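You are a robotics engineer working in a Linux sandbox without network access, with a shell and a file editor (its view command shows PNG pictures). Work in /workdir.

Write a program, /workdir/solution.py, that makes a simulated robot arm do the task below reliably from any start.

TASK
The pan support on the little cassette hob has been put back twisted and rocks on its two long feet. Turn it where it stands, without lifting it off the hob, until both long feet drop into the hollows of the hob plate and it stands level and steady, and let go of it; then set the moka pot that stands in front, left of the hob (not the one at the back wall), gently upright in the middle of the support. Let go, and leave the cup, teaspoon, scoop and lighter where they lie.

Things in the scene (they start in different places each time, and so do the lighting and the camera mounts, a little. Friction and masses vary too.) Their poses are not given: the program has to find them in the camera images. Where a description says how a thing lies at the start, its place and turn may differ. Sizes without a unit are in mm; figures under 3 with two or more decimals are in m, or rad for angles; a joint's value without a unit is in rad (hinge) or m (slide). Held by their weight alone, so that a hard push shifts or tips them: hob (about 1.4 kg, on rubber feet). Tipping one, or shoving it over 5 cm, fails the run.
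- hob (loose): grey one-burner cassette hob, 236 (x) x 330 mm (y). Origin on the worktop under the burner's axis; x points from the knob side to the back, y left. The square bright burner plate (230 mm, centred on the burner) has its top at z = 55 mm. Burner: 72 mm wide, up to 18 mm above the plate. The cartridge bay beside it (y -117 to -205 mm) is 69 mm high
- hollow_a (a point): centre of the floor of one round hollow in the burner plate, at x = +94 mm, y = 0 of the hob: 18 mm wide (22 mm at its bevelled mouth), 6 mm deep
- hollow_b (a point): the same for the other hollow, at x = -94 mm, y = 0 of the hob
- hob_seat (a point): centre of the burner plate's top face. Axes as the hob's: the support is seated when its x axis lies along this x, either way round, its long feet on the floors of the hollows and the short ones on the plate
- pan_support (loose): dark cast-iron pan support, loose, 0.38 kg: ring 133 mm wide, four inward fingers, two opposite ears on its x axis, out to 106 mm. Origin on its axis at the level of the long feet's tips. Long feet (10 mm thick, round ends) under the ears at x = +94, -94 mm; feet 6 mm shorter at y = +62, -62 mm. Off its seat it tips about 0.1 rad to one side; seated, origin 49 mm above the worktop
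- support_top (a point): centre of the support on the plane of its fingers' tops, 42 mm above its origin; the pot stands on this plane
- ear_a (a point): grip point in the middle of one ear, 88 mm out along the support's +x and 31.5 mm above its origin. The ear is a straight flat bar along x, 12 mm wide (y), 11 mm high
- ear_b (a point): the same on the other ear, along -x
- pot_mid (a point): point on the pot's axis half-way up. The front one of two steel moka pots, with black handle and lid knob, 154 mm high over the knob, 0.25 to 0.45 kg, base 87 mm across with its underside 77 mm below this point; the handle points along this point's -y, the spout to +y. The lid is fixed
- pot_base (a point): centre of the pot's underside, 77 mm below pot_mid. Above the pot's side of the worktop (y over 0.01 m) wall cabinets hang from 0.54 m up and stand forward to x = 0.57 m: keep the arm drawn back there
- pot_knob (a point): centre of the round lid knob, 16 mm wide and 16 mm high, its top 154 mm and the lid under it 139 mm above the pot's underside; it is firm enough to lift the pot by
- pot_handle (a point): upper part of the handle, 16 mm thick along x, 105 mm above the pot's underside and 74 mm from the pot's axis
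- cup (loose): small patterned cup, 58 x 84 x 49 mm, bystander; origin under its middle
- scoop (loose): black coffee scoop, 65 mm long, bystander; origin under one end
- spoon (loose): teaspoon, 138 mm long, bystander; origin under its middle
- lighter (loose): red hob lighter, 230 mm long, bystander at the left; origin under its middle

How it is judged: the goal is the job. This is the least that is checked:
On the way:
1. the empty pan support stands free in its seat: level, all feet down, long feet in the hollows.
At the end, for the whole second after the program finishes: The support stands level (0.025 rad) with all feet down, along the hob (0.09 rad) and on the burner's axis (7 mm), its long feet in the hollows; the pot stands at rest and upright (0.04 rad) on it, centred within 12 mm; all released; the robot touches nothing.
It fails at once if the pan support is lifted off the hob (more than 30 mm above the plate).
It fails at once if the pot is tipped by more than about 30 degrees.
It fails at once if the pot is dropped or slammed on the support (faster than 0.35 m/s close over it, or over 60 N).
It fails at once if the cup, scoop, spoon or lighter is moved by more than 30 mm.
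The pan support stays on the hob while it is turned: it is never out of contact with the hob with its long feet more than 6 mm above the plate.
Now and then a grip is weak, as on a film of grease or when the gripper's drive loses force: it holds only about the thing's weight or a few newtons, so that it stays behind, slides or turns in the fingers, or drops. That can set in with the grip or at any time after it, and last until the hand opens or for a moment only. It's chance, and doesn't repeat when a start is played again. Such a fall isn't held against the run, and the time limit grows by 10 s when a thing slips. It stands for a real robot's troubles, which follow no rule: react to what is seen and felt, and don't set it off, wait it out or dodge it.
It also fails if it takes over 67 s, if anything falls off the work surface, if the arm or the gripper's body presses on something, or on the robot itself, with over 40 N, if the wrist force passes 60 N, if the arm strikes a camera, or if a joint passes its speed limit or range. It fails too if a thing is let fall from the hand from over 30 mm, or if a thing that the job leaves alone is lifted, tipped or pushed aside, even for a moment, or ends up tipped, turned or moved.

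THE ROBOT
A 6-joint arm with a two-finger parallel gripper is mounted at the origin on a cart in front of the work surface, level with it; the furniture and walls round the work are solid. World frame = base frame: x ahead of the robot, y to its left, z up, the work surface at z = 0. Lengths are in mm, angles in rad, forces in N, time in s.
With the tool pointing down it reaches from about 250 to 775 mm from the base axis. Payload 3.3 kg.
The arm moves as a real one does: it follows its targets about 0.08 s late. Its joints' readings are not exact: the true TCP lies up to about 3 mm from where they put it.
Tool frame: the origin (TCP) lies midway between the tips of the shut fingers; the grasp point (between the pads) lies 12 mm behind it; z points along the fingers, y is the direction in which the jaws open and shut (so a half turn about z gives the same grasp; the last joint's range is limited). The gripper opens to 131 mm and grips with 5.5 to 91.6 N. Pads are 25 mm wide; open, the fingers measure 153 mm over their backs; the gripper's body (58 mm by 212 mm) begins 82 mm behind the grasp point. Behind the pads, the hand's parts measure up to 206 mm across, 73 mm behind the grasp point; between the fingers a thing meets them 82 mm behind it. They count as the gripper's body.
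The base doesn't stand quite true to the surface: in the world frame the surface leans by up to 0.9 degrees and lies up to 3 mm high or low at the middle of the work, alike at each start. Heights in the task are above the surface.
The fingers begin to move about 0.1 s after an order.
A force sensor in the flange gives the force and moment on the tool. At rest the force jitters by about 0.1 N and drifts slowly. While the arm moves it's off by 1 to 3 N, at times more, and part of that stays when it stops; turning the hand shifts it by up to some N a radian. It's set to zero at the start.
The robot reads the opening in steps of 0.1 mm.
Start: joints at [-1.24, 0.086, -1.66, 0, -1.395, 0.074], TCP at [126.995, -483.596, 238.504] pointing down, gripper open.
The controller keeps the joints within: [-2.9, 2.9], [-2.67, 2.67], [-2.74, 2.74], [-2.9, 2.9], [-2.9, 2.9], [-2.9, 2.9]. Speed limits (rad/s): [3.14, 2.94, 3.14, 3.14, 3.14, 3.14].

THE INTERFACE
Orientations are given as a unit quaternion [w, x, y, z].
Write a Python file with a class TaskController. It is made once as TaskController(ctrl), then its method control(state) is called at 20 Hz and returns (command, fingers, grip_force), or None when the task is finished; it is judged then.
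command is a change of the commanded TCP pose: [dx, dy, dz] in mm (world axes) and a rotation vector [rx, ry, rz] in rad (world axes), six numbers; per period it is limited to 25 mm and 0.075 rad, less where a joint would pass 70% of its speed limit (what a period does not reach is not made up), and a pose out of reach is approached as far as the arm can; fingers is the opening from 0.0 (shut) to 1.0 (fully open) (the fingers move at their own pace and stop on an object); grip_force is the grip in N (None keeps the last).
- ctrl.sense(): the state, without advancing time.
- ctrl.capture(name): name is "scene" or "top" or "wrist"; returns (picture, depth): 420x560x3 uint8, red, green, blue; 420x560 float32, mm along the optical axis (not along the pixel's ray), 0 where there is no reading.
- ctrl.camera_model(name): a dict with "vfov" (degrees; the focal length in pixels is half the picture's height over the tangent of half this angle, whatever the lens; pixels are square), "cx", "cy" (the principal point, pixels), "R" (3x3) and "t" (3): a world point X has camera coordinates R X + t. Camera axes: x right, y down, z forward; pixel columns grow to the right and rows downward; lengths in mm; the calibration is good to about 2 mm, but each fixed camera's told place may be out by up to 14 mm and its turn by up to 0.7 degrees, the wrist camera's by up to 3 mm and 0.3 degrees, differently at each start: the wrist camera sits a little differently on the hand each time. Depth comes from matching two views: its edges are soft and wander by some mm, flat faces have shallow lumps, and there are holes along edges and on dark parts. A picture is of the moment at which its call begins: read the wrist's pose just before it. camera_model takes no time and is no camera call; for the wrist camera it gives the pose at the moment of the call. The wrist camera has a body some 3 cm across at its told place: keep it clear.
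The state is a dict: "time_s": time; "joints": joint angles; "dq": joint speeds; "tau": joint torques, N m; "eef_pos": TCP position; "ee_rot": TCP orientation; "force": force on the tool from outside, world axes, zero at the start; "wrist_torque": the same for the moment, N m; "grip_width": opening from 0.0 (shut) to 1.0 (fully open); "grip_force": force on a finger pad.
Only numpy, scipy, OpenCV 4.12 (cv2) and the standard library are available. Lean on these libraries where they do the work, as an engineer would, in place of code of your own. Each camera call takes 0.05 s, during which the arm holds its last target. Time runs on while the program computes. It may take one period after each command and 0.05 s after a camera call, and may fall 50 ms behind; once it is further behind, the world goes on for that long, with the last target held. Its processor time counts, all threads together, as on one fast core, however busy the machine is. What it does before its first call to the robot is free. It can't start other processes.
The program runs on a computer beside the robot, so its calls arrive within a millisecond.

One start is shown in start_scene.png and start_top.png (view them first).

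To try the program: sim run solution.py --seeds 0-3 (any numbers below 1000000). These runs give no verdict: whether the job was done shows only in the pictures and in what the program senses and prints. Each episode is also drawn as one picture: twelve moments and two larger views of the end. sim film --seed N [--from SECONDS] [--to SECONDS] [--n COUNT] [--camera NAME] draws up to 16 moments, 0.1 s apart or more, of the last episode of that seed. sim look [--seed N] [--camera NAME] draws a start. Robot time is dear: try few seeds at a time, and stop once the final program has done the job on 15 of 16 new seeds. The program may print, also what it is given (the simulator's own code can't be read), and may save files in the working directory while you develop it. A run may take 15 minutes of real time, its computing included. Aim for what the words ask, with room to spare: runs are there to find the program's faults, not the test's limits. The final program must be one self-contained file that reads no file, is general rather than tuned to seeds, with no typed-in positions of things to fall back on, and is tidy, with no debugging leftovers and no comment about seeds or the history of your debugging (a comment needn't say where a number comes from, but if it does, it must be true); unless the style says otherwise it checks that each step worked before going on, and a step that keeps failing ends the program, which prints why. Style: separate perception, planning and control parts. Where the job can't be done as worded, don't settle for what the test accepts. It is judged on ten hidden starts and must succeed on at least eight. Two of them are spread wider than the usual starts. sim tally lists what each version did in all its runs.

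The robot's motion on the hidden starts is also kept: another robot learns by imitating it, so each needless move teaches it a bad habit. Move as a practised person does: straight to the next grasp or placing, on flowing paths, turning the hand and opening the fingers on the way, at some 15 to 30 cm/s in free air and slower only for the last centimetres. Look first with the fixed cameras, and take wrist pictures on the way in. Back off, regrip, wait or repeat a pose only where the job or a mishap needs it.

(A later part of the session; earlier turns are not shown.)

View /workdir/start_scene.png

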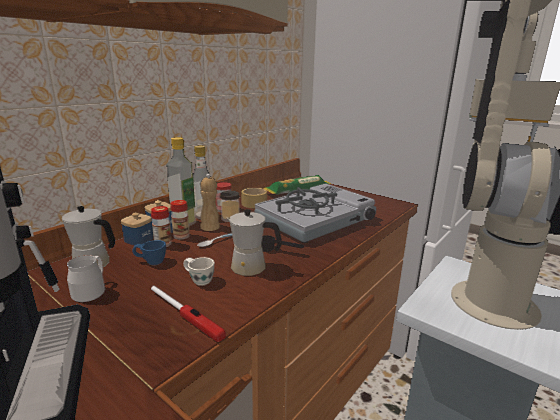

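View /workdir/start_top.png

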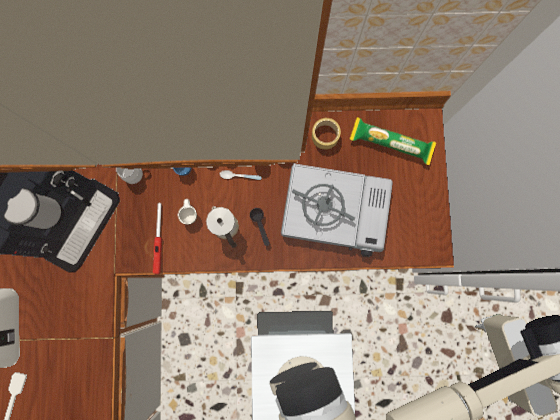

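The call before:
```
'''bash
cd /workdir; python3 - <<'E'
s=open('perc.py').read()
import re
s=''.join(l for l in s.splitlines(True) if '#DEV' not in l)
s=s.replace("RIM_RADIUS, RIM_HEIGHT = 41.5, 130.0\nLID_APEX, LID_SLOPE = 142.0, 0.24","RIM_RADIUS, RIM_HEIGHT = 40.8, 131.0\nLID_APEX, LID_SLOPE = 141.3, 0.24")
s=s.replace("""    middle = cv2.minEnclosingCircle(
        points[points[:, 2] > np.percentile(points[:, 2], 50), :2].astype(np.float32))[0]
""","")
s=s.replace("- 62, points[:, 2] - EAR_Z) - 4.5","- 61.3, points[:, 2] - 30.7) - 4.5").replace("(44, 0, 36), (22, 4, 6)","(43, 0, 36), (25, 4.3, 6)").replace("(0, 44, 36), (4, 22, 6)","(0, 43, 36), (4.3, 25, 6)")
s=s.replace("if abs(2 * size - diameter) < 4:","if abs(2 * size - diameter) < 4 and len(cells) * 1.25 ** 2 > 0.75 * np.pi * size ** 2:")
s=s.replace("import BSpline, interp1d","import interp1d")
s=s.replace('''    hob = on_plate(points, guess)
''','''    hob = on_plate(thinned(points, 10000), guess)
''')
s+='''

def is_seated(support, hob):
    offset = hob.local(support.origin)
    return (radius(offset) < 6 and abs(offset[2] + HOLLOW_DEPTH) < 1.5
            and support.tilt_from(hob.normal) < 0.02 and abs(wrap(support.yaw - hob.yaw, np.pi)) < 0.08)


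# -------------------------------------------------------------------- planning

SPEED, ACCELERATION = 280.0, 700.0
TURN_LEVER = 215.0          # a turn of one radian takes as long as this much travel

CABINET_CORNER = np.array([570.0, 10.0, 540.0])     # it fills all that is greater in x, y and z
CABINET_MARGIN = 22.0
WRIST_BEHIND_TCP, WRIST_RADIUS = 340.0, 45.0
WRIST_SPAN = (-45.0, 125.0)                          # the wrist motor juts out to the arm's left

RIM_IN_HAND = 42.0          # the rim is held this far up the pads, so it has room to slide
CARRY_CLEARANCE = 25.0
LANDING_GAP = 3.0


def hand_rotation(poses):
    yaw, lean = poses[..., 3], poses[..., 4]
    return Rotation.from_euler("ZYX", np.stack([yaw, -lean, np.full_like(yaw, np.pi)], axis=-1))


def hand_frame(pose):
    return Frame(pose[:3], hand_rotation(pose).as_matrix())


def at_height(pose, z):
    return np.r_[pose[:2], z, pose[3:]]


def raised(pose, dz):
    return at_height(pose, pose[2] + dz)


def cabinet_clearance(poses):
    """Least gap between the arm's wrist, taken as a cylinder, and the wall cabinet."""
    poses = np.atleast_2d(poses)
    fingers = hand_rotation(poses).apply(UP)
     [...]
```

```text
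seed 2: ran (15.95 s)
  : {'wrist_N': 12.45, 'joint_speed': 0.31}
  printed:
    id 562_159 pot [448. 260.   0.] 2.69
    1.90 hob [ 551.6 -161.6   58.2] -0.218 sup [ 1.3  2.  -0.3] [ 0.592 -0.    -0.089]
    3.80 hob [ 550.9 -162.8   58.4] -0.218 sup [ 0.1 -2.9 -0.4] [ 0.274 -0.001 -0.069]
    5.85 hob [ 550.4 -162.4   58.1] -0.218 sup [ 0.4 -1.1  2. ] [-0.089 -0.001  0.004]
    Attempt 1 failed: the support's feet are not down in the hollows.
    6.25 hob [ 550.3 -162.    58. ] -0.218 sup [ 0.3 -0.9  2. ] [-0.091  0.002 -0.   ]
    7.60 hob [ 550.9 -160.9   58.2] -0.218 sup [ 0.9 -1.1  1.9] [-0.142  0.001 -0.001]
    Attempt 2 failed: what lies on the hob does not match the pan support.
    9.20 hob [ 551.1 -161.5   58. ] -0.218 sup [ 0.  -0.1  2. ] [-0.029  0.    -0.002]
    10.55 hob [ 550.4 -161.4   58.2] -0.218 sup [ 1.1 -0.8  2.1] [-0.111 -0.001 -0.002]
    11.70 hob [ 549.9 -162.2   58.1] -0.218 sup [-1.1 -0.9  2. ] [ 0.079  0.016 -0.002]
    Attempt 3 failed: the support's feet are not down in the hollows.
    11.95 hob [ 550.7 -162.5   58. ] -0.218 sup [-0.2  0.5  2. ] [ 0.121  0.005 -0.   ]
    13.20 hob [ 549.8 -166.9   58.3] -0.218 sup [ 1.6 -0.4  1.7] [-0.018  0.001 -0.004]
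    14.60 hob [ 549.3 -168.3   58.2] -0.218 sup [-0.4  1.   1.9] [0.135 0.003 0.001]
    Attempt 4 failed: the support's feet are not down in the hollows.
    Stopped: the support would not seat.
    grip [-0.195 -0.195  0.26 ] cab 38
seed 2 drawn, picture: /workdir/pics/film_12_2.png
1 run
 0.00  127.6 -482.8  238.0 -1.31 |  -0.7  -0.5   0.1 | F   0.0   0.0   0.0 | w 131.0  0.0 approach_support/follow
 0.10  129.6 -481.2  237.8 -1.30 |  -2.7  -2.2   0.3 | F   0.1  -0.1  -0.2 | w 131.0  0.0 approach_support/follow
 0.15  133.0 -478.4  237.4 -1.29 |  -5.9  -4.9   0.7 | F  -1.0  -0.3  -0.2 | w 131.0  0.0 approach_support/follow
 0.20  137.6 -474.6  237.0 -1.26 |  -9.6  -8.1   1.4 | F  -1.4  -0.9  -0.0 | w 126.0  0.0 approach_support/follow
 0.25  143.6 -469.7  236.3 -1.23 | -13.1 -10.8   1.9 | F  -0.8  -1.5   0.9 | w 116.5  0.0 approach_support/follow
 0.30  151.0 -463.6  235.6 -1.20 | -16.4 -13.3   2.1 | F  -1.6  -1.1  -0.3 | w 105.7  0.0 approach_support/follow
 0.35  159.6 -456.5  234.6 -1.16 | -19.4 -15.8   2.3 | F  -2.1  -1.5  -0.4 | w  94.2  0.0 approach_support/follow
 0.40  169.6 -448.3  233.6 -1.11 | -22.4 -18.2   2.6 | F  -1.7  -0.7  -1.1 | w  82.7  0.0 approach_support/follow
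 0.45  180.3 -439.5  232.5 -1.06 | -24.9 -20.1   2.9 | F  -0.4  -1.5  -1.1 | w  71.1  0.0 approach_support/follow
 0.50  191.0 -430.7  231.3 -1.01 | -26.1 -21.2   3.1 | F  -0.6  -1.2  -0.2 | w  59.4  0.0 approach_support/follow
 0.55  201.7 -421.8  230.2 -0.95 | -26.5 -21.4   3.3 | F   0.3   0.7   0.8 | w  52.0  0.0 approach_support/follow
 0.60  212.5 -413.0  229.1 -0.90 | -26.4 -21.3   3.4 | F  -1.2   0.4  -0.2 | w  49.3  0.0 approach_support/follow
 0.65  223.2 -404.2  228.0 -0.85 | -26.3 -21.1   3.4 | F  -1.3   1.6   0.3 | w  48.4  0.0 approach_support/follow
 0.70  233.9 -395.4  227.0 -0.80 | -26.2 -21.0   3.4 | F   1.5   0.7   0.7 | w  48.2  0.0 approach_support/follow
 0.75  244.6 -386.6  226.0 -0.75 | -26.2 -21.0   3.3 | F   0.5  -0.5  -0.6 | w  48.1  0.0 approach_support/follow
 0.80  255.4 -377.7  225.1 -0.70 | -26.2 -21.0   3.2 | F  -0.6   0.2   2.0 | w  48.1  0.0 approach_support/follow
 0.85  266.1 -368.9  224.2 -0.65 | -26.2 -21.0   3.1 | F   0.2   0.3   0.1 | w  48.1  0.0 approach_support/follow
 0.90  276.8 -360.1  223.4 -0.59 | -26.2 -21.0   2.9 | F   0.8  -1.0   0.5 | w  47.9  0.0 approach_support/follow
 0.95  287.6 -351.2  222.7 -0.54 | -26.2 -21.0   2.8 | F  -0.2   0.5   0.4 | w  47.9  0.0 approach_support/follow
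 1.00  298.3 -342.4  222.0 -0.49 | -26.3 -21.0   2.6 | F  -0.0   1.3   1.2 | w  47.9  0.0 approach_support/follow
 1.05  309.0 -333.6  221.4 -0.44 | -26.3 -21.1   2.5 | F   0.1  -0.1   0.3 | w  47.9  0.0 approach_support/follow
 1.10  319.8 -324.7  220.9 -0.39 | -26.3 -21.1   2.5 | F   0.3   0.2   0.4 | w  47.9  0.0 approach_support/follow
 1.15  330.5 -315.9  220.5 -0.34 | -26.3 -21.1   2.8 | F  -0.2  -0.5   2.1 | w  47.9  0.0 approach_support/follow
 1.20  341.3 -307.0  220.1 -0.28 | -26.7 -20.9   3.1 | F  -1.3   0.3   0.2 | w  47.9  0.0 approach_support/follow
 1.25  352.0 -298.2  219.8 -0.23 | -27.5 -20.2   2.6 | F  -0.4   0.2  -1.0 | w  47.9  0.0 approach_support/follow
 1.30  362.8 -289.3  219.6 -0.18 | -28.2 -19.7   1.8 | F  -0.2  -0.9  -0.8 | w  47.9  0.0 approach_support/follow
 1.35  373.5 -280.5  219.5 -0.13 | -28.5 -19.6   1.4 | F  -1.8   0.6  -1.9 | w  47.9  0.0 approach_support/follow
 1.40  384.3 -271.6  219.4 -0.08 | -28.6 -19.7   1.2 | F   0.9  -0.6  -2.1 | w  47.9  0.0 approach_support/follow
 1.45  395.0 -262.8  218.9 -0.03 | -28.6 -19.8   1.6 | F  -0.1   1.4  -1.8 | w  47.9  0.0 approach_support/follow
 1.50  405.7 -254.0  217.6  0.03 | -28.5 -19.9   2.9 | F   0.6   0.1  -1.2 | w  47.9  0.0 approach_support/follow
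 1.55  416.4 -245.3  215.4  0.08 | -28.3 -19.9   4.9 | F   0.1   1.8  -0.8 | w  47.9  0.0 approach_support/follow
 1.60  426.8 -236.7  212.1  0.13 | -27.9 -19.8   7.4 | F  -0.0   2.5  -0.0 | w  47.9  0.0 approach_support/follow
 1.65  436.9 -228.4  207.6  0.18 | -27.3 -19.5  10.4 | F  -0.7   1.4   0.5 | w  47.9  0.0 approach_support/follow
 1.70  446.2 -220.7  201.7  0.22 | -25.9 -18.6  13.6 | F   0.0   0.6  -0.2 | w  47.9  0.0 approach_support/follow
 1.75  454.3 -214.1  194.8  0.26 | -23.7 -17.0  16.7 | F  -0.2   0.3   0.4 | w  47.9  0.0 approach_support/follow
 1.80  461.2 -208.4  186.8  0.29 | -20.9 -14.8  19.5 | F  -0.3   1.9   0.5 | w  47.9  0.0 approach_support/follow
 1.85  467.1 -203.5  177.8  0.32 | -18.0 -12.6  22.0 | F   0.5   2.1   0.1 | w  47.9  0.0 approach_support/follow
 1.90  471.6 -199.6  167.8  0.34 | -14.9 -10.3  24.4 | F  -1.3   1.7   2.0 | w  47.9  0.0 seat_support/follow
 2.00  474.3 -196.6  157.6  0.36 |  -7.6  -6.0  21.8 | F  -2.0   2.5  -0.4 | w  47.9  0.0 seat_support/follow
 2.05  475.6 -194.5  147.7  0.37 |  -5.0  -6.3  26.6 | F  -0.6   0.3   2.1 | w  47.9  0.0 seat_support/follow
 2.10  475.7 -193.2  138.4  0.38 |  -0.8  -5.6  28.1 | F   0.9   1.5   0.9 | w  47.9  0.0 seat_support/follow
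 2.15  475.0 -192.4  129.8  0.38 |   2.0  -4.1  27.0 | F   0.1   1.4   0.1 | w  47.9  0.0 seat_support/follow
 2.20  474.0 -192.1  121.8  0.38 |   3.3  -2.6  24.6 | F  -0.3   2.9  -1.0 | w  47.9  0.0 seat_support/follow
 2.25  472.8 -191.9  114.4  0.38 |   3.5  -1.5  22.2 | F  -1.3   1.2  -0.3 | w  47.9  0.0 seat_support/follow
 2.30  471.8 -191.9  107.7  0.37 |   3.2  -0.8  20.1 | F   0.4   1.7  -0.3 | w  47.9  0.0 seat_support/follow
 2.35  471.3 -191.9  101.6  0.37 |   2.4  -0.5  18.6 | F  -0.5   2.1  -0.2 | w  47.9  0.0 seat_support/follow
 2.40  471.3 -191.8   96.0  0.37 |   1.5  -0.1  17.3 | F  -1.6   1.9   0.2 | w  47.9  0.0 seat_support/follow
 2.45  471.3 -191.8   91.2  0.37 |   0.9   0.0  15.8 | F  -1.2   1.5  -0.2 | w  47.9  0.0 seat_support/follow
 2.50  471.3 -191.8   87.1  0.37 |   0.7   0.1  13.9 | F  -0.8   1.3  -0.2 | w  47.9  0.0 seat_support/follow
 2.55  471.3 -191.8   83.8  0.37 |   0.7   0.1  11.7 | F  -1.3   1.2   0.3 | w  47.9  0.0 seat_support/follow
 2.60  471.3 -191.8   81.2  0.37 |   0.7   0.1   9.4 | F  -0.3   1.3   0.1 | w  47.9  0.0 seat_support/follow
 2.65  471.3 -191.8   79.3  0.37 |   0.6   0.2   7.0 | F  -0.5   1.7  -0.7 | w  47.9  0.0 seat_support/follow
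 2.70  471.3 -191.8   78.2  0.37 |   0.4   0.2   4.8 | F  -0.9   1.0  -0.0 | w  47.9  0.0 seat_support/follow
 2.75  471.3 -191.8   77.9  0.37 |   0.3   0.2   2.8 | F  -0.3   2.1  -0.8 | w  47.9  0.0 seat_support/follow
 2.80  471.3 -191.8   77.9  0.37 |   0.2   0.2   1.3 | F  -0.8   1.6  -0.7 | w  47.9  0.0 seat_support/close
 2.85  471.3 -191.8   77.9  0.37 |   0.2   0.3   0.6 | F  -0.9   1.6  -0.3 | w  47.9  0.0 seat_support/close
 2.90  471.3 -191.8   77.9  0.37 |   0.3   0.2   0.5 | F  -0.8   1.4   0.0 | w  47.9  0.0 seat_support/close
 2.95  471.3 -191.8   77.9  0.37 |   0.3   0.2   0.5 | F  -0.8   1.2   0.3 | w  42.9  0.0 seat_support/close
 3.00  471.3 -191.8   77.9  0.37 |   0.3   0.2   0.5 | F  -0.5   1.5   0.2 | w  33.6  0.0 seat_support/close
 3.05  471.3 -191.8   77.9  0.37 |   0.3   0.2   0.5 | F  -0.7   1.4   0.2 | w  22.6  0.0 seat_support/close
 3.10  471.3 -191.8   77.9  0.37 |   0.3   0.2   0.5 | F  -0.0  -2.1   0.8 | w  12.1 31.8 seat_support/close
 3.15  471.3 -191.8   77.9  0.37 |   0.4   0.3   0.5 | F  -0.9   1.4   1.7 | w  12.0 30.0 seat_support/close
 3.20  471.1 -191.5   77.9  0.37 |   0.5  -0.0   0.5 | F  -1.0   1.4   1.7 | w  12.0 30.0 seat_support/turn_support
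 3.25  470.7 -190.6   77.8  0.36 |   0.9  -0.9   0.5 | F  -1.0   1.2   1.8 | w  12.0 30.0 seat_support/turn_support
 3.30  470.1 -189.0   77.9  0.34 |   1.5  -2.5   0.4 | F   0.2   1.3   3.1 | w  12.0 30.0 seat_support/turn_support
 3.35  469.2 -186.8   78.1  0.31 |   2.2  -4.7  -0.1 | F   1.9   1.6   9.8 | w  12.1 30.1 seat_support/turn_support
 3.40  468.2 -183.9   78.3  0.28 |   3.1  -7.5  -0.6 | F   3.5   0.1  10.9 | w  12.1 30.1 seat_support/turn_support
 3.45  467.2 -180.4   78.5  0.23 |   3.8 -10.2  -0.7 | F   2.8  -3.0   8.2 | w  12.1 30.0 seat_support/turn_support
 3.50  466.2 -176.7   78.6  0.19 |   3.7 -11.8  -0.8 | F   2.7  -3.6   7.2 | w  12.1 30.1 seat_support/turn_support
 3.55  465.5 -173.2   78.7  0.15 |   2.9 -12.2  -0.8 | F   2.7  -2.9   5.9 | w  12.1 30.1 seat_support/turn_support
 3.60  465.0 -169.9   78.7  0.11 |   1.7 -11.7  -1.1 | F   2.3  -1.3   4.0 | w  12.1 30.1 seat_support/turn_support
 3.65  464.6 -166.8   78.9  0.07 |   1.0 -11.3  -1.2 | F   1.0  -5.6   7.1 | w  12.2 30.1 seat_support/turn_support
 3.70  464.3 -163.8   78.9  0.04 |   0.5 -10.7  -1.1 | F   0.9  -2.4   4.6 | w  12.1 30.1 seat_support/turn_support
 3.75  464.2 -161.0   79.0  0.00 |  -0.0 -10.1  -1.1 | F  -0.1  -0.5   4.6 | w  12.1 30.1 seat_support/turn_support
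 3.80  464.2 -158.4   79.1 -0.03 |  -0.6  -9.5  -1.2 | F   0.5   0.1   5.1 | w  12.1 30.1 seat_support/turn_support
 3.90  464.3 -155.9   79.1 -0.06 |  -1.2  -7.5  -1.3 | F  -0.4   0.1   4.1 | w  12.1 30.1 seat_support/turn_support
 3.95  464.5 -153.6   79.2 -0.09 |  -1.4  -8.3  -1.4 | F   0.2  -0.2   4.2 | w  12.1 30.1 seat_support/turn_support
 4.00  464.8 -151.4   79.2 -0.11 |  -1.6  -8.3  -1.4 | F   0.4   0.4   3.7 | w  12.1 30.1 seat_support/turn_support
 4.05  465.2 -149.4   79.2 -0.13 |  -1.8  -7.8  -1.5 | F   1.2  -0.8   2.7 | w  12.1 30.1 seat_support/turn_support
 4.10  465.5 -147.6   79.2 -0.16 |  -2.0  -7.3  -1.5 | F   1.0  -1.4   1.4 | w  12.1 30.0 seat_support/turn_support
 4.15  465.8 -146.1   79.2 -0.17 |  -2.2  -6.8  -1.6 | F  -1.7  -1.6   1.0 | w  12.0 30.0 seat_support/turn_support
 4.20  466.1 -144.8   79.1 -0.19 |  -2.3  -6.2  -1.7 | F  -1.1   0.4   0.7 | w  12.0 30.0 seat_support/turn_support
 4.25  466.3 -143.8   79.1 -0.20 |  -2.4  -5.4  -1.9 | F  -0.3   1.5   0.2 | w  12.0 30.0 seat_support/turn_support
 4.30  466.4 -142.9   78.9 -0.21 |  -2.4  -4.7  -2.0 | F   0.2   1.3  -1.9 | w  12.0 30.0 seat_support/turn_support
 4.35  466.5 -142.3   78.8 -0.22 |  -2.5  -4.1  -2.1 | F  -0.7   1.4  -2.0 | w  12.0 30.0 seat_support/turn_support
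 4.40  466.6 -141.8   78.7 -0.23 |  -2.5  -3.5  -2.0 | F  -0.8   1.2  -1.9 | w  11.8 30.0 seat_support/turn_support
 4.45  466.7 -141.5   78.6 -0.23 |  -2.3  -2.8  -1.8 | F  -0.9   1.7  -1.8 | w  12.0 30.0 seat_support/turn_support
 4.50  466.7 -141.4   78.5 -0.23 |  -1.8  -2.1  -1.4 | F  -1.2   1.9  -1.9 | w  12.0 30.0 seat_support/turn_support
 4.55  466.7 -141.4   77.9 -0.23 |  -1.3  -1.4  -0.4 | F  -0.4   1.0  -2.8 | w  12.0 30.0 turn_support/touch_down
 4.60  466.7 -141.4   77.3 -0.23 |  -0.9  -1.0   0.4 | F  -0.1   0.8  -2.8 | w  12.0 30.0 turn_support/touch_down
 4.65  466.7 -141.4   76.7 -0.23 |  -0.6  -0.8   1.0 | F   0.1   0.5  -3.1 | w  12.0 30.0 turn_support/touch_down
 4.70  466.7 -141.4   76.1 -0.23 |  -0.3  -0.6   1.5 | F  -0.3   0.4  -2.9 | w  12.0 30.0 turn_support/touch_down
 4.75  466.7 -141.4   75.5 -0.23 |  -0.2  -0.5   1.9 | F  -0.2   0.7  -3.1 | w  12.0 30.0 turn_support/touch_down
 4.80  466.7 -141.4   74.9 -0.23 |   0.0  -0.4   2.3 | F  -0.2   0.8  -3.0 | w  12.0 30.0 turn_support/touch_down
 4.85  466.7 -141.4   74.3 -0.23 |   0.2  -0.3   2.7 | F  -0.2   0.8  -3.0 | w  12.0 30.0 turn_support/touch_down
 4.90  466.7 -141.4   73.7 -0.23 |   0.4  -0.3   3.1 | F  -0.6   0.7  -2.8 | w  12.0 30.0 turn_support/touch_down
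 4.95  466.7 -141.4   73.1 -0.23 |   0.6  -0.3   3.5 | F  -0.7   0.9  -2.6 | w  12.0 30.0 turn_support/touch_down
 5.00  466.7 -141.4   72.5 -0.23 |   0.8  -0.3   3.8 | F  -0.9   0.9  -2.6 | w  12.0 30.0 turn_support/touch_down
 5.05  466.7 -141.4   71.9 -0.23 |   0.8  -0.3   3.8 | F  -1.5   0.8  -1.3 | w  11.8 30.0 turn_support/touch_down
 5.10  466.7 -141.4   71.3 -0.23 |   0.7  -0.3   3.6 | F  -0.8   0.1  -1.1 | w  11.8 30.0 turn_support/touch_down
 5.15  466.7 -141.4   70.7 -0.23 |   0.7  -0.3   3.3 | F  -2.0  -0.3   0.1 | w  11.8 30.0 turn_support/touch_down
 5.20  466.7 -141.4   70.1 -0.23 |   0.6  -0.3   3.0 | F  -2.0  -0.0   0.3 | w  11.8 30.0 turn_support/touch_down
 5.25  466.7 -141.4   70.1 -0.23 |   0.5  -0.2   2.1 | F  -2.1  -0.1   1.2 | w  11.8 30.0 seat_support/release
 5.30  466.7 -141.4   70.1 -0.23 |   0.5  -0.3   1.4 | F  -3.5  -0.5   6.8 | w  11.8 30.0 seat_support/release
 5.35  466.7 -141.4   70.1 -0.23 |   0.5  -0.3   1.2 | F  -3.6  -0.8  10.4 | w  11.8 30.0 seat_support/release
 5.40  466.7 -141.4   70.1 -0.23 |   0.7  -0.2   1.0 | F   0.0   1.2   1.0 | w  16.9  0.0 seat_support/release
 5.45  466.7 -141.4   70.9 -0.23 |   0.7  -0.2  -0.0 | F  -0.1   1.0   0.2 | w  26.2  0.0 seat_support/follow
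 5.50  466.7 -141.4   73.5 -0.23 |   0.7  -0.2  -2.7 | F  -0.6   1.0  -0.0 | w  37.1  0.0 seat_support/follow
 5.55  466.7 -141.4   77.9 -0.23 |   0.7  -0.1  -7.0 | F  -0.4   0.9   0.1 | w  44.2  0.0 seat_support/follow
 5.60  466.7 -141.4   83.9 -0.23 |   0.4  -0.1 -13.0 | F   0.7   1.3  -0.3 | w  46.7  0.0 seat_support/follow
 5.65  466.7 -141.4   91.7 -0.23 |  -1.8   0.4 -19.6 | F  -0.2   1.4  -2.4 | w  47.6  0.0 seat_support/follow
 5.70  466.7 -141.4  101.2 -0.23 |  -3.8   0.9 -25.1 | F  -0.2   1.2  -2.0 | w  47.8  0.0 seat_support/follow
 5.75  466.7 -141.4  112.4 -0.23 |  -4.0   0.9 -29.2 | F   0.0   0.6  -1.8 | w  47.9  0.0 seat_support/follow
 5.80  466.7 -140.8  125.3 -0.23 |  -3.2   0.1 -32.5 | F   0.5   0.9  -1.7 | w  47.9  0.0 seat_support/follow
 5.85  466.7 -140.8  126.1 -0.23 |  -2.5  -0.0 -22.1 | F  -0.5  -0.3  -0.9 | w  47.9  0.0 move/follow
 5.95  466.7 -140.8  128.3 -0.23 |   0.4  -0.2  -4.0 | F  -0.2   1.0   2.5 | w  47.9  0.0 move/follow
 6.00  466.7 -140.8  131.1 -0.23 |   1.7  -0.3  -3.7 | F   0.8   0.7   1.1 | w  47.9  0.0 move/follow
 6.05  466.7 -140.8  133.3 -0.23 |   0.6  -0.1  -5.4 | F  -0.7   1.3   0.3 | w  47.9  0.0 move/follow
 6.10  466.7 -140.8  134.9 -0.23 |  -1.0   0.3  -6.4 | F  -0.5   1.4  -1.0 | w  47.9  0.0 move/follow
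 6.15  466.7 -140.8  135.8 -0.23 |  -1.7   0.4  -5.7 | F  -0.3   1.7  -0.6 | w  47.9  0.0 move/follow
< truncated lines 144-169 >
...eat_support/close
 7.55  466.5 -136.0   77.3 -0.31 |   0.0  -0.7   0.5 | F  -2.4   1.5   0.5 | w  12.1 29.6 seat_support/close
 7.60  466.3 -136.5   77.2 -0.30 |   0.2  -0.1   0.6 | F  -2.6   1.2   0.5 | w  12.1 29.6 seat_support/turn_support
 7.70  465.9 -138.1   77.2 -0.28 |   0.6   1.4   0.6 | F  -1.3   1.1   0.7 | w  12.1 29.6 seat_support/turn_support
 7.75  465.2 -140.3   77.1 -0.26 |   1.3   3.6   0.6 | F  -1.4   0.5   0.3 | w  12.0 29.4 seat_support/turn_support
 7.80  464.6 -142.5   77.1 -0.23 |   1.8   5.6   0.7 | F  -0.5   3.4   0.6 | w  11.8 29.5 seat_support/turn_support
 7.85  464.1 -144.4   77.0 -0.21 |   2.1   6.3   0.8 | F  -0.5   0.6  -0.2 | w  11.8 29.9 seat_support/turn_support
 7.90  463.7 -145.9   76.9 -0.19 |   2.1   5.8   0.8 | F  -0.8   0.5   0.1 | w  11.8 29.9 seat_support/turn_support
 7.95  463.5 -146.6   76.9 -0.18 |   1.7   4.5   0.9 | F  -0.4   1.0   0.3 | w  11.8 29.9 seat_support/turn_support
 8.00  463.3 -147.1   76.8 -0.17 |   1.4   3.4   0.9 | F   0.5   1.4   1.0 | w  11.8 29.9 seat_support/turn_support
 8.05  463.2 -147.5   76.8 -0.17 |   1.2   2.7   1.0 | F   1.1   6.3   1.6 | w  11.8 29.9 seat_support/turn_support
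 8.10  463.2 -147.7   76.8 -0.17 |   1.1   2.8   0.9 | F   2.3   6.5   3.7 | w  11.8 30.0 seat_support/turn_support
 8.15  463.1 -147.8   76.9 -0.17 |   1.1   2.7   0.8 | F   2.0   7.5   4.4 | w  11.8 30.1 seat_support/turn_support
 8.20  463.1 -147.8   76.3 -0.17 |   1.0   2.4   1.4 | F   1.4   7.2   4.7 | w  11.8 30.2 turn_support/touch_down
 8.25  463.1 -147.8   75.7 -0.17 |   0.9   2.3   1.9 | F   0.9   7.7   4.5 | w  11.8 30.2 turn_support/touch_down
 8.30  463.1 -147.8   77.6 -0.17 |   0.9   2.2   0.0 | F  -0.2   8.6   7.7 | w  11.8 30.2 turn_support/touch_down
 8.35  463.1 -147.8   77.6 -0.17 |   0.9   2.2  -0.1 | F  -0.1   8.7   9.4 | w  11.8 30.2 seat_support/release
 8.40  463.1 -147.8   77.6 -0.17 |   0.9   2.2  -0.1 | F  -0.1   8.7   8.6 | w  11.8 30.2 seat_support/release
 8.45  463.1 -147.8   77.6 -0.17 |   0.9   2.2  -0.1 | F  -0.1   8.6   8.6 | w  11.8 30.2 seat_support/release
 8.50  463.1 -147.8   77.6 -0.17 |   0.9   2.0  -0.2 | F   0.9   1.5   0.3 | w  16.9  0.0 seat_support/release
 8.55  463.1 -147.8   78.5 -0.17 |   0.8   1.7  -1.1 | F   0.4   1.0   0.3 | w  26.2  0.0 seat_support/follow
 8.60  463.1 -147.8   81.1 -0.17 |   0.7   1.4  -3.6 | F   0.2   1.0   0.0 | w  37.1  0.0 seat_support/follow
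 8.65  463.1 -147.8   85.4 -0.17 |   0.6   1.1  -8.0 | F   0.3   0.9   0.0 | w  44.2  0.0 seat_support/follow
 8.70  463.1 -147.8   91.5 -0.17 |  -0.5   1.1 -13.9 | F   0.7   0.9  -1.3 | w  46.7  0.0 seat_support/follow
 8.75  463.1 -147.8   99.3 -0.17 |  -2.6   1.3 -19.9 | F   0.3   1.1  -2.9 | w  47.6  0.0 seat_support/follow
 8.80  463.1 -147.8  108.8 -0.17 |  -3.6   1.4 -24.7 | F  -0.3   0.9  -1.4 | w  47.8  0.0 seat_support/follow
 8.85  463.1 -147.7  120.1 -0.17 |  -3.3   1.0 -28.2 | F  -1.0   0.9  -1.1 | w  47.9  0.0 seat_support/follow
 8.90  463.1 -147.0  132.9 -0.17 |  -2.5  -0.1 -31.4 | F   0.3   1.4  -0.8 | w  47.9  0.0 seat_support/follow
 8.95  463.1 -147.0  133.6 -0.17 |  -1.9  -0.2 -20.9 | F  -1.1   0.9  -1.6 | w  47.9  0.0 move/follow
 9.05  463.1 -147.0  135.0 -0.17 |   0.6  -0.9  -2.2 | F   0.2   0.4   3.6 | w  47.9  0.0 move/follow
 9.10  463.1 -147.0  135.8 -0.17 |   1.8  -1.3  -0.1 | F   0.6   0.8   1.7 | w  47.9  0.0 move/follow
 9.15  463.1 -147.0  136.1 -0.17 |   0.9  -1.1  -0.2 | F   0.1   0.3  -1.1 | w  47.9  0.0 move/follow
 9.20  463.3 -146.7  136.1 -0.17 |  -0.2  -1.1  -0.2 | F  -0.2   1.2  -0.8 | w  47.9  0.0 seat_support/follow
 9.30  463.6 -145.7  135.9 -0.18 |  -1.2  -2.0  -0.0 | F   0.1   0.8  -0.4 | w  47.9  0.0 seat_support/follow
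 9.35  464.2 -144.2  135.1 -0.20 |  -1.8  -3.5   0.8 | F   0.4   1.2   0.1 | w  47.9  0.0 seat_support/follow
 9.40  464.8 -142.7  133.3 -0.21 |  -2.3  -4.7   2.6 | F  -0.2   0.7   0.2 | w  47.9  0.0 seat_support/follow
 9.45  465.2 -141.4  130.2 -0.23 |  -2.5  -5.0   5.7 | F   0.1   0.7   0.1 | w  47.9  0.0 seat_support/follow
 9.50  465.6 -140.4  125.3 -0.24 |  -2.4  -4.5  10.4 | F  -0.2   0.3  -0.1 | w  47.9  0.0 seat_support/follow
 9.55  465.8 -140.0  118.6 -0.25 |  -1.5  -3.7  16.1 | F  -0.0   1.1   0.7 | w  47.9  0.0 seat_support/follow
 9.60  465.8 -139.9  111.5 -0.25 |   0.7  -2.9  20.6 | F   0.7  -0.1   1.4 | w  47.9  0.0 seat_support/follow
 9.65  465.8 -139.9  105.0 -0.25 |   2.2  -2.3  21.6 | F   1.6  -0.1   2.0 | w  47.9  0.0 seat_support/follow
 9.70  465.8 -139.9   99.2 -0.25 |   2.1  -1.8  19.7 | F   1.5  -0.0   1.1 | w  47.9  0.0 seat_support/follow
 9.75  465.8 -139.9   94.1 -0.25 |   0.9  -1.2  16.3 | F   0.7   0.2  -0.5 | w  47.9  0.0 seat_support/follow
 9.80  465.8 -139.9   89.6 -0.25 |  -0.3  -0.8  12.9 | F   0.0   0.1  -0.9 | w  47.9  0.0 seat_support/follow
 9.85  465.8 -139.9   85.9 -0.25 |  -1.0  -0.6  10.2 | F  -0.1   1.1  -0.9 | w  47.9  0.0 seat_support/follow
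 9.90  465.8 -139.9   82.8 -0.25 |  -1.1  -0.4   8.1 | F  -0.2   0.6  -0.6 | w  47.9  0.0 seat_support/follow
 9.95  465.8 -139.9   80.4 -0.25 |  -0.9  -0.4   6.5 | F  -0.2   0.7  -0.5 | w  47.9  0.0 seat_support/follow
10.00  465.8 -139.9   78.7 -0.25 |  -0.6  -0.3   5.1 | F  -0.6   1.2   0.6 | w  47.9  0.0 seat_support/follow
10.05  465.8 -139.9   77.7 -0.25 |  -0.3  -0.3   3.7 | F   0.1   1.1   0.6 | w  47.9  0.0 seat_support/follow
10.10  465.8 -139.9   77.3 -0.25 |  -0.2  -0.2   2.2 | F   0.3   0.8  -0.7 | w  47.9  0.0 seat_support/follow
10.15  465.8 -139.9   77.3 -0.25 |  -0.2  -0.3   1.0 | F  -0.1   0.8  -0.5 | w  47.9  0.0 seat_support/close
10.20  465.8 -139.9   77.3 -0.25 |  -0.1  -0.3   0.5 | F  -0.2   0.7  -0.1 | w  47.9  0.0 seat_support/close
10.25  465.8 -139.9   77.3 -0.25 |  -0.0  -0.3   0.4 | F   0.1   0.6   0.1 | w  47.9  0.0 seat_support/close
10.30  465.8 -139.9   77.3 -0.25 |   0.0  -0.3   0.4 | F   0.1   0.8  -0.0 | w  42.9  0.0 seat_support/close
10.35  465.8 -139.9   77.3 -0.25 |   0.0  -0.3   0.4 | F  -0.2   0.9   0.0 | w  33.6  0.0 seat_support/close
10.40  465.8 -139.9   77.3 -0.25 |   0.0  -0.3   0.4 | F  -0.6  -0.7  -0.3 | w  22.6  2.0 seat_support/close
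10.45  465.8 -139.9   77.3 -0.25 |   0.0  -0.3   0.4 | F   0.9   5.4  -0.6 | w  12.1 31.6 seat_support/close
10.50  465.8 -139.9   77.3 -0.25 |   0.0  -0.3   0.4 | F  -0.3   1.3  -0.6 | w  11.8 29.7 seat_support/close
10.55  465.3 -141.4   77.2 -0.23 |   0.5   1.2   0.5 | F  -0.3   1.0  -0.5 | w  11.8 29.7 seat_support/turn_support
10.65  464.2 -144.7   77.2 -0.19 |   1.6   4.5   0.6 | F  -0.8   1.2  -0.2 | w  11.8 29.8 seat_support/turn_support
10.70  463.3 -147.5   77.1 -0.15 |   2.5   7.1   0.6 | F   0.8   2.2  -0.3 | w  11.8 30.0 seat_support/turn_support
10.75  463.1 -148.4   77.1 -0.14 |   2.4   6.7   0.6 | F   1.0   2.6   0.0 | w  11.8 30.0 seat_support/turn_support
10.80  463.0 -148.7   77.0 -0.14 |   1.9   4.5   0.6 | F   0.5  -1.9   1.1 | w  11.8 30.4 seat_support/turn_support
10.85  463.0 -148.8   77.1 -0.14 |   1.5   2.9   0.6 | F  -0.2   4.4   2.2 | w  11.8 30.5 seat_support/turn_support
10.90  463.0 -148.8   76.5 -0.14 |   1.2   2.1   1.2 | F  -0.3   4.6   2.7 | w  12.0 30.7 turn_support/touch_down
10.95  463.0 -148.8   75.9 -0.14 |   1.2   1.8   1.8 | F  -0.0   5.0   2.2 | w  12.0 30.8 turn_support/touch_down
11.00  463.0 -148.8   75.3 -0.14 |   1.0   1.6   2.4 | F   1.1   5.8   4.0 | w  12.0 30.8 turn_support/touch_down
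11.05  463.0 -148.8   77.5 -0.14 |   1.0   1.4   0.0 | F  -0.1   8.2   8.7 | w  12.0 30.8 turn_support/touch_down
11.10  463.0 -148.8   77.5 -0.14 |   1.0   1.4  -0.1 | F  -0.3   8.5  10.1 | w  12.0 30.8 seat_support/release
11.15  463.0 -148.8   77.5 -0.14 |   1.0   1.4  -0.1 | F  -0.0   8.5   9.7 | w  12.0 30.8 seat_support/release
11.20  463.0 -148.8   77.5 -0.14 |   1.0   1.4  -0.1 | F   0.0   8.9  10.3 | w  12.0 30.8 seat_support/release
11.25  463.0 -148.8   77.5 -0.14 |   0.9   1.2  -0.2 | F   0.5   2.0  -0.1 | w  17.0  0.0 seat_support/release
11.30  463.0 -148.8   78.4 -0.14 |   0.8   0.9  -1.1 | F   0.2   1.1   0.7 | w  26.4  0.0 seat_support/follow
11.35  463.0 -148.8   81.0 -0.14 |   0.7   0.6  -3.7 | F   0.1   1.0   0.4 | w  37.2  0.0 seat_support/follow
11.40  463.0 -148.8   85.3 -0.14 |   0.6   0.4  -8.0 | F   0.6   0.9   0.4 | w  44.3  0.0 seat_support/follow
11.45  463.0 -148.8   91.4 -0.14 |  -0.6   0.5 -13.9 | F   0.7   0.9  -0.5 | w  46.7  0.0 seat_support/follow
11.50  463.0 -148.8   99.2 -0.14 |  -2.9   0.8 -19.9 | F  -0.8   1.2  -2.2 | w  47.6  0.0 seat_support/follow
11.55  463.0 -148.8  108.8 -0.14 |  -4.0   0.9 -24.7 | F  -0.6   1.2  -1.6 | w  47.8  0.0 seat_support/follow
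11.60  463.0 -148.7  120.1 -0.14 |  -3.7   0.7 -28.3 | F  -0.6   0.9  -1.7 | w  47.9  0.0 seat_support/follow
11.65  463.0 -148.0  133.0 -0.14 |  -2.8  -0.3 -31.4 | F   0.1   0.5  -1.6 | w  47.9  0.0 seat_support/follow
11.70  463.0 -148.0  133.6 -0.14 |  -2.3  -0.5 -21.0 | F   0.0   1.8  -1.2 | w  47.9  0.0 move/follow
11.80  463.0 -148.0  135.0 -0.14 |   0.3  -1.1  -2.1 | F  -0.7   1.2   3.9 | w  47.9  0.0 move/follow
11.85  463.0 -148.0  135.9 -0.14 |   1.6  -1.4  -0.1 | F   1.0   0.5   1.8 | w  47.9  0.0 move/follow
11.90  463.0 -148.0  136.1 -0.14 |   0.7  -1.2  -0.2 | F  -0.5   1.0  -0.3 | w  47.9  0.0 move/follow
11.95  463.0 -148.5  136.1 -0.13 |  -0.3  -0.4  -0.1 | F  -0.1   1.1   0.6 | w  47.9  0.0 seat_support/follow
12.05  463.0 -150.0  135.2 -0.12 |  -0.9   1.2   0.7 | F   0.3   0.9   0.1 | w  47.9  0.0 seat_support/follow
12.10  463.0 -151.6  132.4 -0.11 |  -0.9   2.8   3.6 | F   0.0   1.3  -0.4 | w  47.9  0.0 seat_support/follow
12.15  463.0 -152.7  127.6 -0.10 |  -0.7   3.5   8.6 | F   0.5   2.2   0.5 | w  47.9  0.0 seat_support/follow
12.20  463.0 -153.2  121.0 -0.10 |  -1.1   3.1  14.2 | F  -1.0   1.1   0.7 | w  47.9  0.0 seat_support/follow
12.25  463.0 -153.3  113.5 -0.10 |   0.3   1.6  19.4 | F   0.3   0.8   1.2 | w  47.9  0.0 seat_support/follow
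12.30  463.0 -153.3  106.6 -0.10 |   2.7   0.0  21.6 | F   0.9   0.5   2.3 | w  47.9  0.0 seat_support/follow
12.35  463.0 -153.3  100.5 -0.10 |   3.3  -0.6  20.4 | F   0.7   1.0   1.5 | w  47.9  0.0 seat_support/follow
12.40  463.0 -153.3   95.1 -0.10 |   2.2  -0.6  17.2 | F  -0.0   1.9   0.7 | w  47.9  0.0 seat_support/follow
12.45  463.0 -153.3   90.4 -0.10 |   0.7  -0.2  13.7 | F  -0.0   1.1  -0.2 | w  47.9  0.0 seat_support/follow
12.50  463.0 -153.3   86.5 -0.10 |  -0.4   0.0  10.7 | F   0.2  -0.2  -0.9 | w  47.9  0.0 seat_support/follow
12.55  463.0 -153.3   83.2 -0.10 |  -0.8   0.1   8.5 | F  -0.1   0.3  -0.9 | w  47.9  0.0 seat_support/follow
12.60  463.0 -153.3   80.7 -0.10 |  -0.7   0.0   6.8 | F  -0.8   0.5  -0.8 | w  47.9  0.0 seat_support/follow
12.65  463.0 -153.3   78.9 -0.10 |  -0.4  -0.0   5.3 | F  -0.2   0.8   0.3 | w  47.9  0.0 seat_support/follow
12.70  463.0 -153.3   77.8 -0.10 |  -0.2  -0.1   3.8 | F  -0.0   0.4   0.5 | w  47.9  0.0 seat_support/follow
12.75  463.0 -153.3   77.4 -0.10 |  -0.1  -0.2   2.3 | F   0.4   1.4   0.0 | w  47.9  0.0 seat_support/follow
12.80  463.0 -153.3   77.4 -0.10 |  -0.1  -0.2   1.1 | F  -0.0   1.6  -0.2 | w  47.9  0.0 seat_support/close
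12.85  463.0 -153.3   77.4 -0.10 |  -0.0  -0.2   0.5 | F  -0.6   1.4   0.3 | w  47.9  0.0 seat_support/close
12.90  463.0 -153.3   77.4 -0.10 |   0.0  -0.3   0.4 | F  -0.4   1.2   0.4 | w  47.9  0.0 seat_support/close
12.95  463.0 -153.3   77.4 -0.10 |   0.0  -0.3   0.4 | F  -0.2   0.8   0.4 | w  42.9  0.0 seat_support/close
13.00  463.0 -153.3   77.4 -0.10 |   0.1  -0.3   0.4 | F  -0.2   0.9   0.3 | w  33.6  0.0 seat_support/close
13.05  463.0 -153.3   77.4 -0.10 |   0.0   0.2   0.4 | F  -2.6  18.0   4.1 | w  22.8  5.7 seat_support/close
13.10  463.0 -153.3   77.4 -0.10 |   0.1   0.3   0.3 | F  -0.4  -2.0   1.0 | w  12.3 30.5 seat_support/close
13.15  463.0 -153.3   77.4 -0.10 |   0.1   0.3   0.3 | F  -0.3   1.6   1.7 | w  12.3 29.8 seat_support/close
13.20  462.9 -153.6   77.4 -0.09 |   0.3   0.5   0.3 | F  -0.4   1.9   1.7 | w  12.3 29.8 seat_support/turn_support
13.30  462.6 -154.1   77.4 -0.09 |   0.6   1.0   0.4 | F  -0.6   1.8   1.9 | w  12.3 29.8 seat_support/turn_support
13.35  462.1 -154.5   77.4 -0.08 |   1.0   1.4   0.4 | F   0.2   3.3   1.2 | w  12.3 29.9 seat_support/turn_support
13.40  461.7 -155.2   77.4 -0.07 |   1.3   1.8   0.4 | F   1.7   6.3   2.7 | w  12.3 30.1 seat_support/turn_support
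13.45  461.3 -155.9   77.4 -0.06 |   1.6   2.2   0.2 | F   1.1   7.5   5.9 | w  12.5 30.3 seat_support/turn_support
13.50  461.0 -156.3   77.6 -0.05 |   1.6   2.1  -0.1 | F   1.9   8.3   8.0 | w  12.6 30.6 seat_support/turn_support
13.55  461.0 -156.1   77.8 -0.05 |   1.4   1.2  -0.3 | F   1.4   8.6   8.7 | w  12.7 31.0 seat_support/turn_support
13.60  461.1 -155.3   78.0 -0.06 |   1.0  -0.1  -0.5 | F   1.2   8.0   9.6 | w  12.7 31.1 seat_support/turn_support
13.65  461.3 -154.7   78.2 -0.07 |   0.8  -0.8  -0.8 | F   2.1   8.3   9.5 | w  12.7 31.1 seat_support/turn_support
13.70  461.4 -154.3   78.4 -0.08 |   0.7  -1.3  -1.0 | F   2.0   8.0   9.4 | w  12.7 30.8 seat_support/turn_support
13.75  461.4 -154.0   78.6 -0.08 |   0.6  -1.5  -1.1 | F   2.1   8.3   7.9 | w  12.6 30.4 seat_support/turn_support
13.80  461.5 -153.9   78.7 -0.08 |   0.6  -1.6  -1.2 | F   2.9   7.8   6.0 | w  12.5 30.2 seat_support/turn_support
13.85  461.5 -153.9   78.1 -0.08 |   0.5  -1.6  -0.5 | F   3.6   7.3   4.7 | w  12.3 30.0 turn_support/touch_down
13.90  461.5 -153.9   78.1 -0.08 |   0.5  -1.6  -0.5 | F   3.7   6.6   5.1 | w  12.3 29.9 turn_support/touch_down
13.95  461.5 -153.9   78.1 -0.08 |   0.5  -1.6  -0.5 | F   4.2   6.4   5.4 | w  12.3 29.9 seat_support/release
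14.00  461.5 -153.9   78.1 -0.08 |   0.5  -1.6  -0.5 | F   4.2   6.2   5.4 | w  12.3 29.9 seat_support/release
14.05  461.5 -153.9   78.1 -0.08 |   0.5  -1.6  -0.6 | F   4.5   6.5   5.7 | w  12.3 29.9 seat_support/release
14.10  461.5 -153.9   78.1 -0.08 |   0.1  -1.7  -0.7 | F   1.2   1.9   0.4 | w  17.4  0.0 seat_support/release
14.15  461.5 -153.9   78.9 -0.08 |  -0.5  -1.7  -2.0 | F   0.6   1.1   0.4 | w  26.8  0.0 seat_support/follow
14.20  461.5 -153.9   81.5 -0.08 |  -0.9  -1.7  -4.8 | F  -0.0   1.1  -0.3 | w  37.6  0.0 seat_support/follow
14.25  461.5 -153.9   85.7 -0.08 |  -0.8  -1.7  -8.8 | F   0.2   1.3  -0.5 | w  44.4  0.0 seat_support/follow
14.30  461.5 -153.9   91.7 -0.08 |  -1.0  -1.6 -13.6 | F   1.3   1.5  -0.9 | w  46.7  0.0 seat_support/follow
14.35  461.5 -153.9   99.4 -0.08 |  -2.7  -1.0 -18.7 | F  -0.5   0.7  -2.0 | w  47.6  0.0 seat_support/follow
14.40  461.5 -153.9  108.7 -0.08 |  -3.9  -0.4 -23.2 | F  -0.3   0.5  -2.7 | w  47.8  0.0 seat_support/follow
14.45  461.5 -153.9  119.8 -0.08 |  -3.7  -0.2 -26.8 | F  -0.4   1.2  -1.4 | w  47.9  0.0 seat_support/follow
14.50  461.5 -153.2  132.4 -0.08 |  -2.9  -0.8 -30.0 | F  -0.1   0.7  -1.4 | w  47.9  0.0 seat_support/follow
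14.55  461.4 -151.3  144.9 -0.08 |  -2.3  -2.8 -31.8 | F  -1.1   1.2  -2.1 | w  47.9  0.0 seat_support/follow
14.60  461.4 -151.3  144.9 -0.08 |  -2.0  -2.4 -19.7 | F  -0.8   1.1  -0.0 | w  47.9  0.0 job
```

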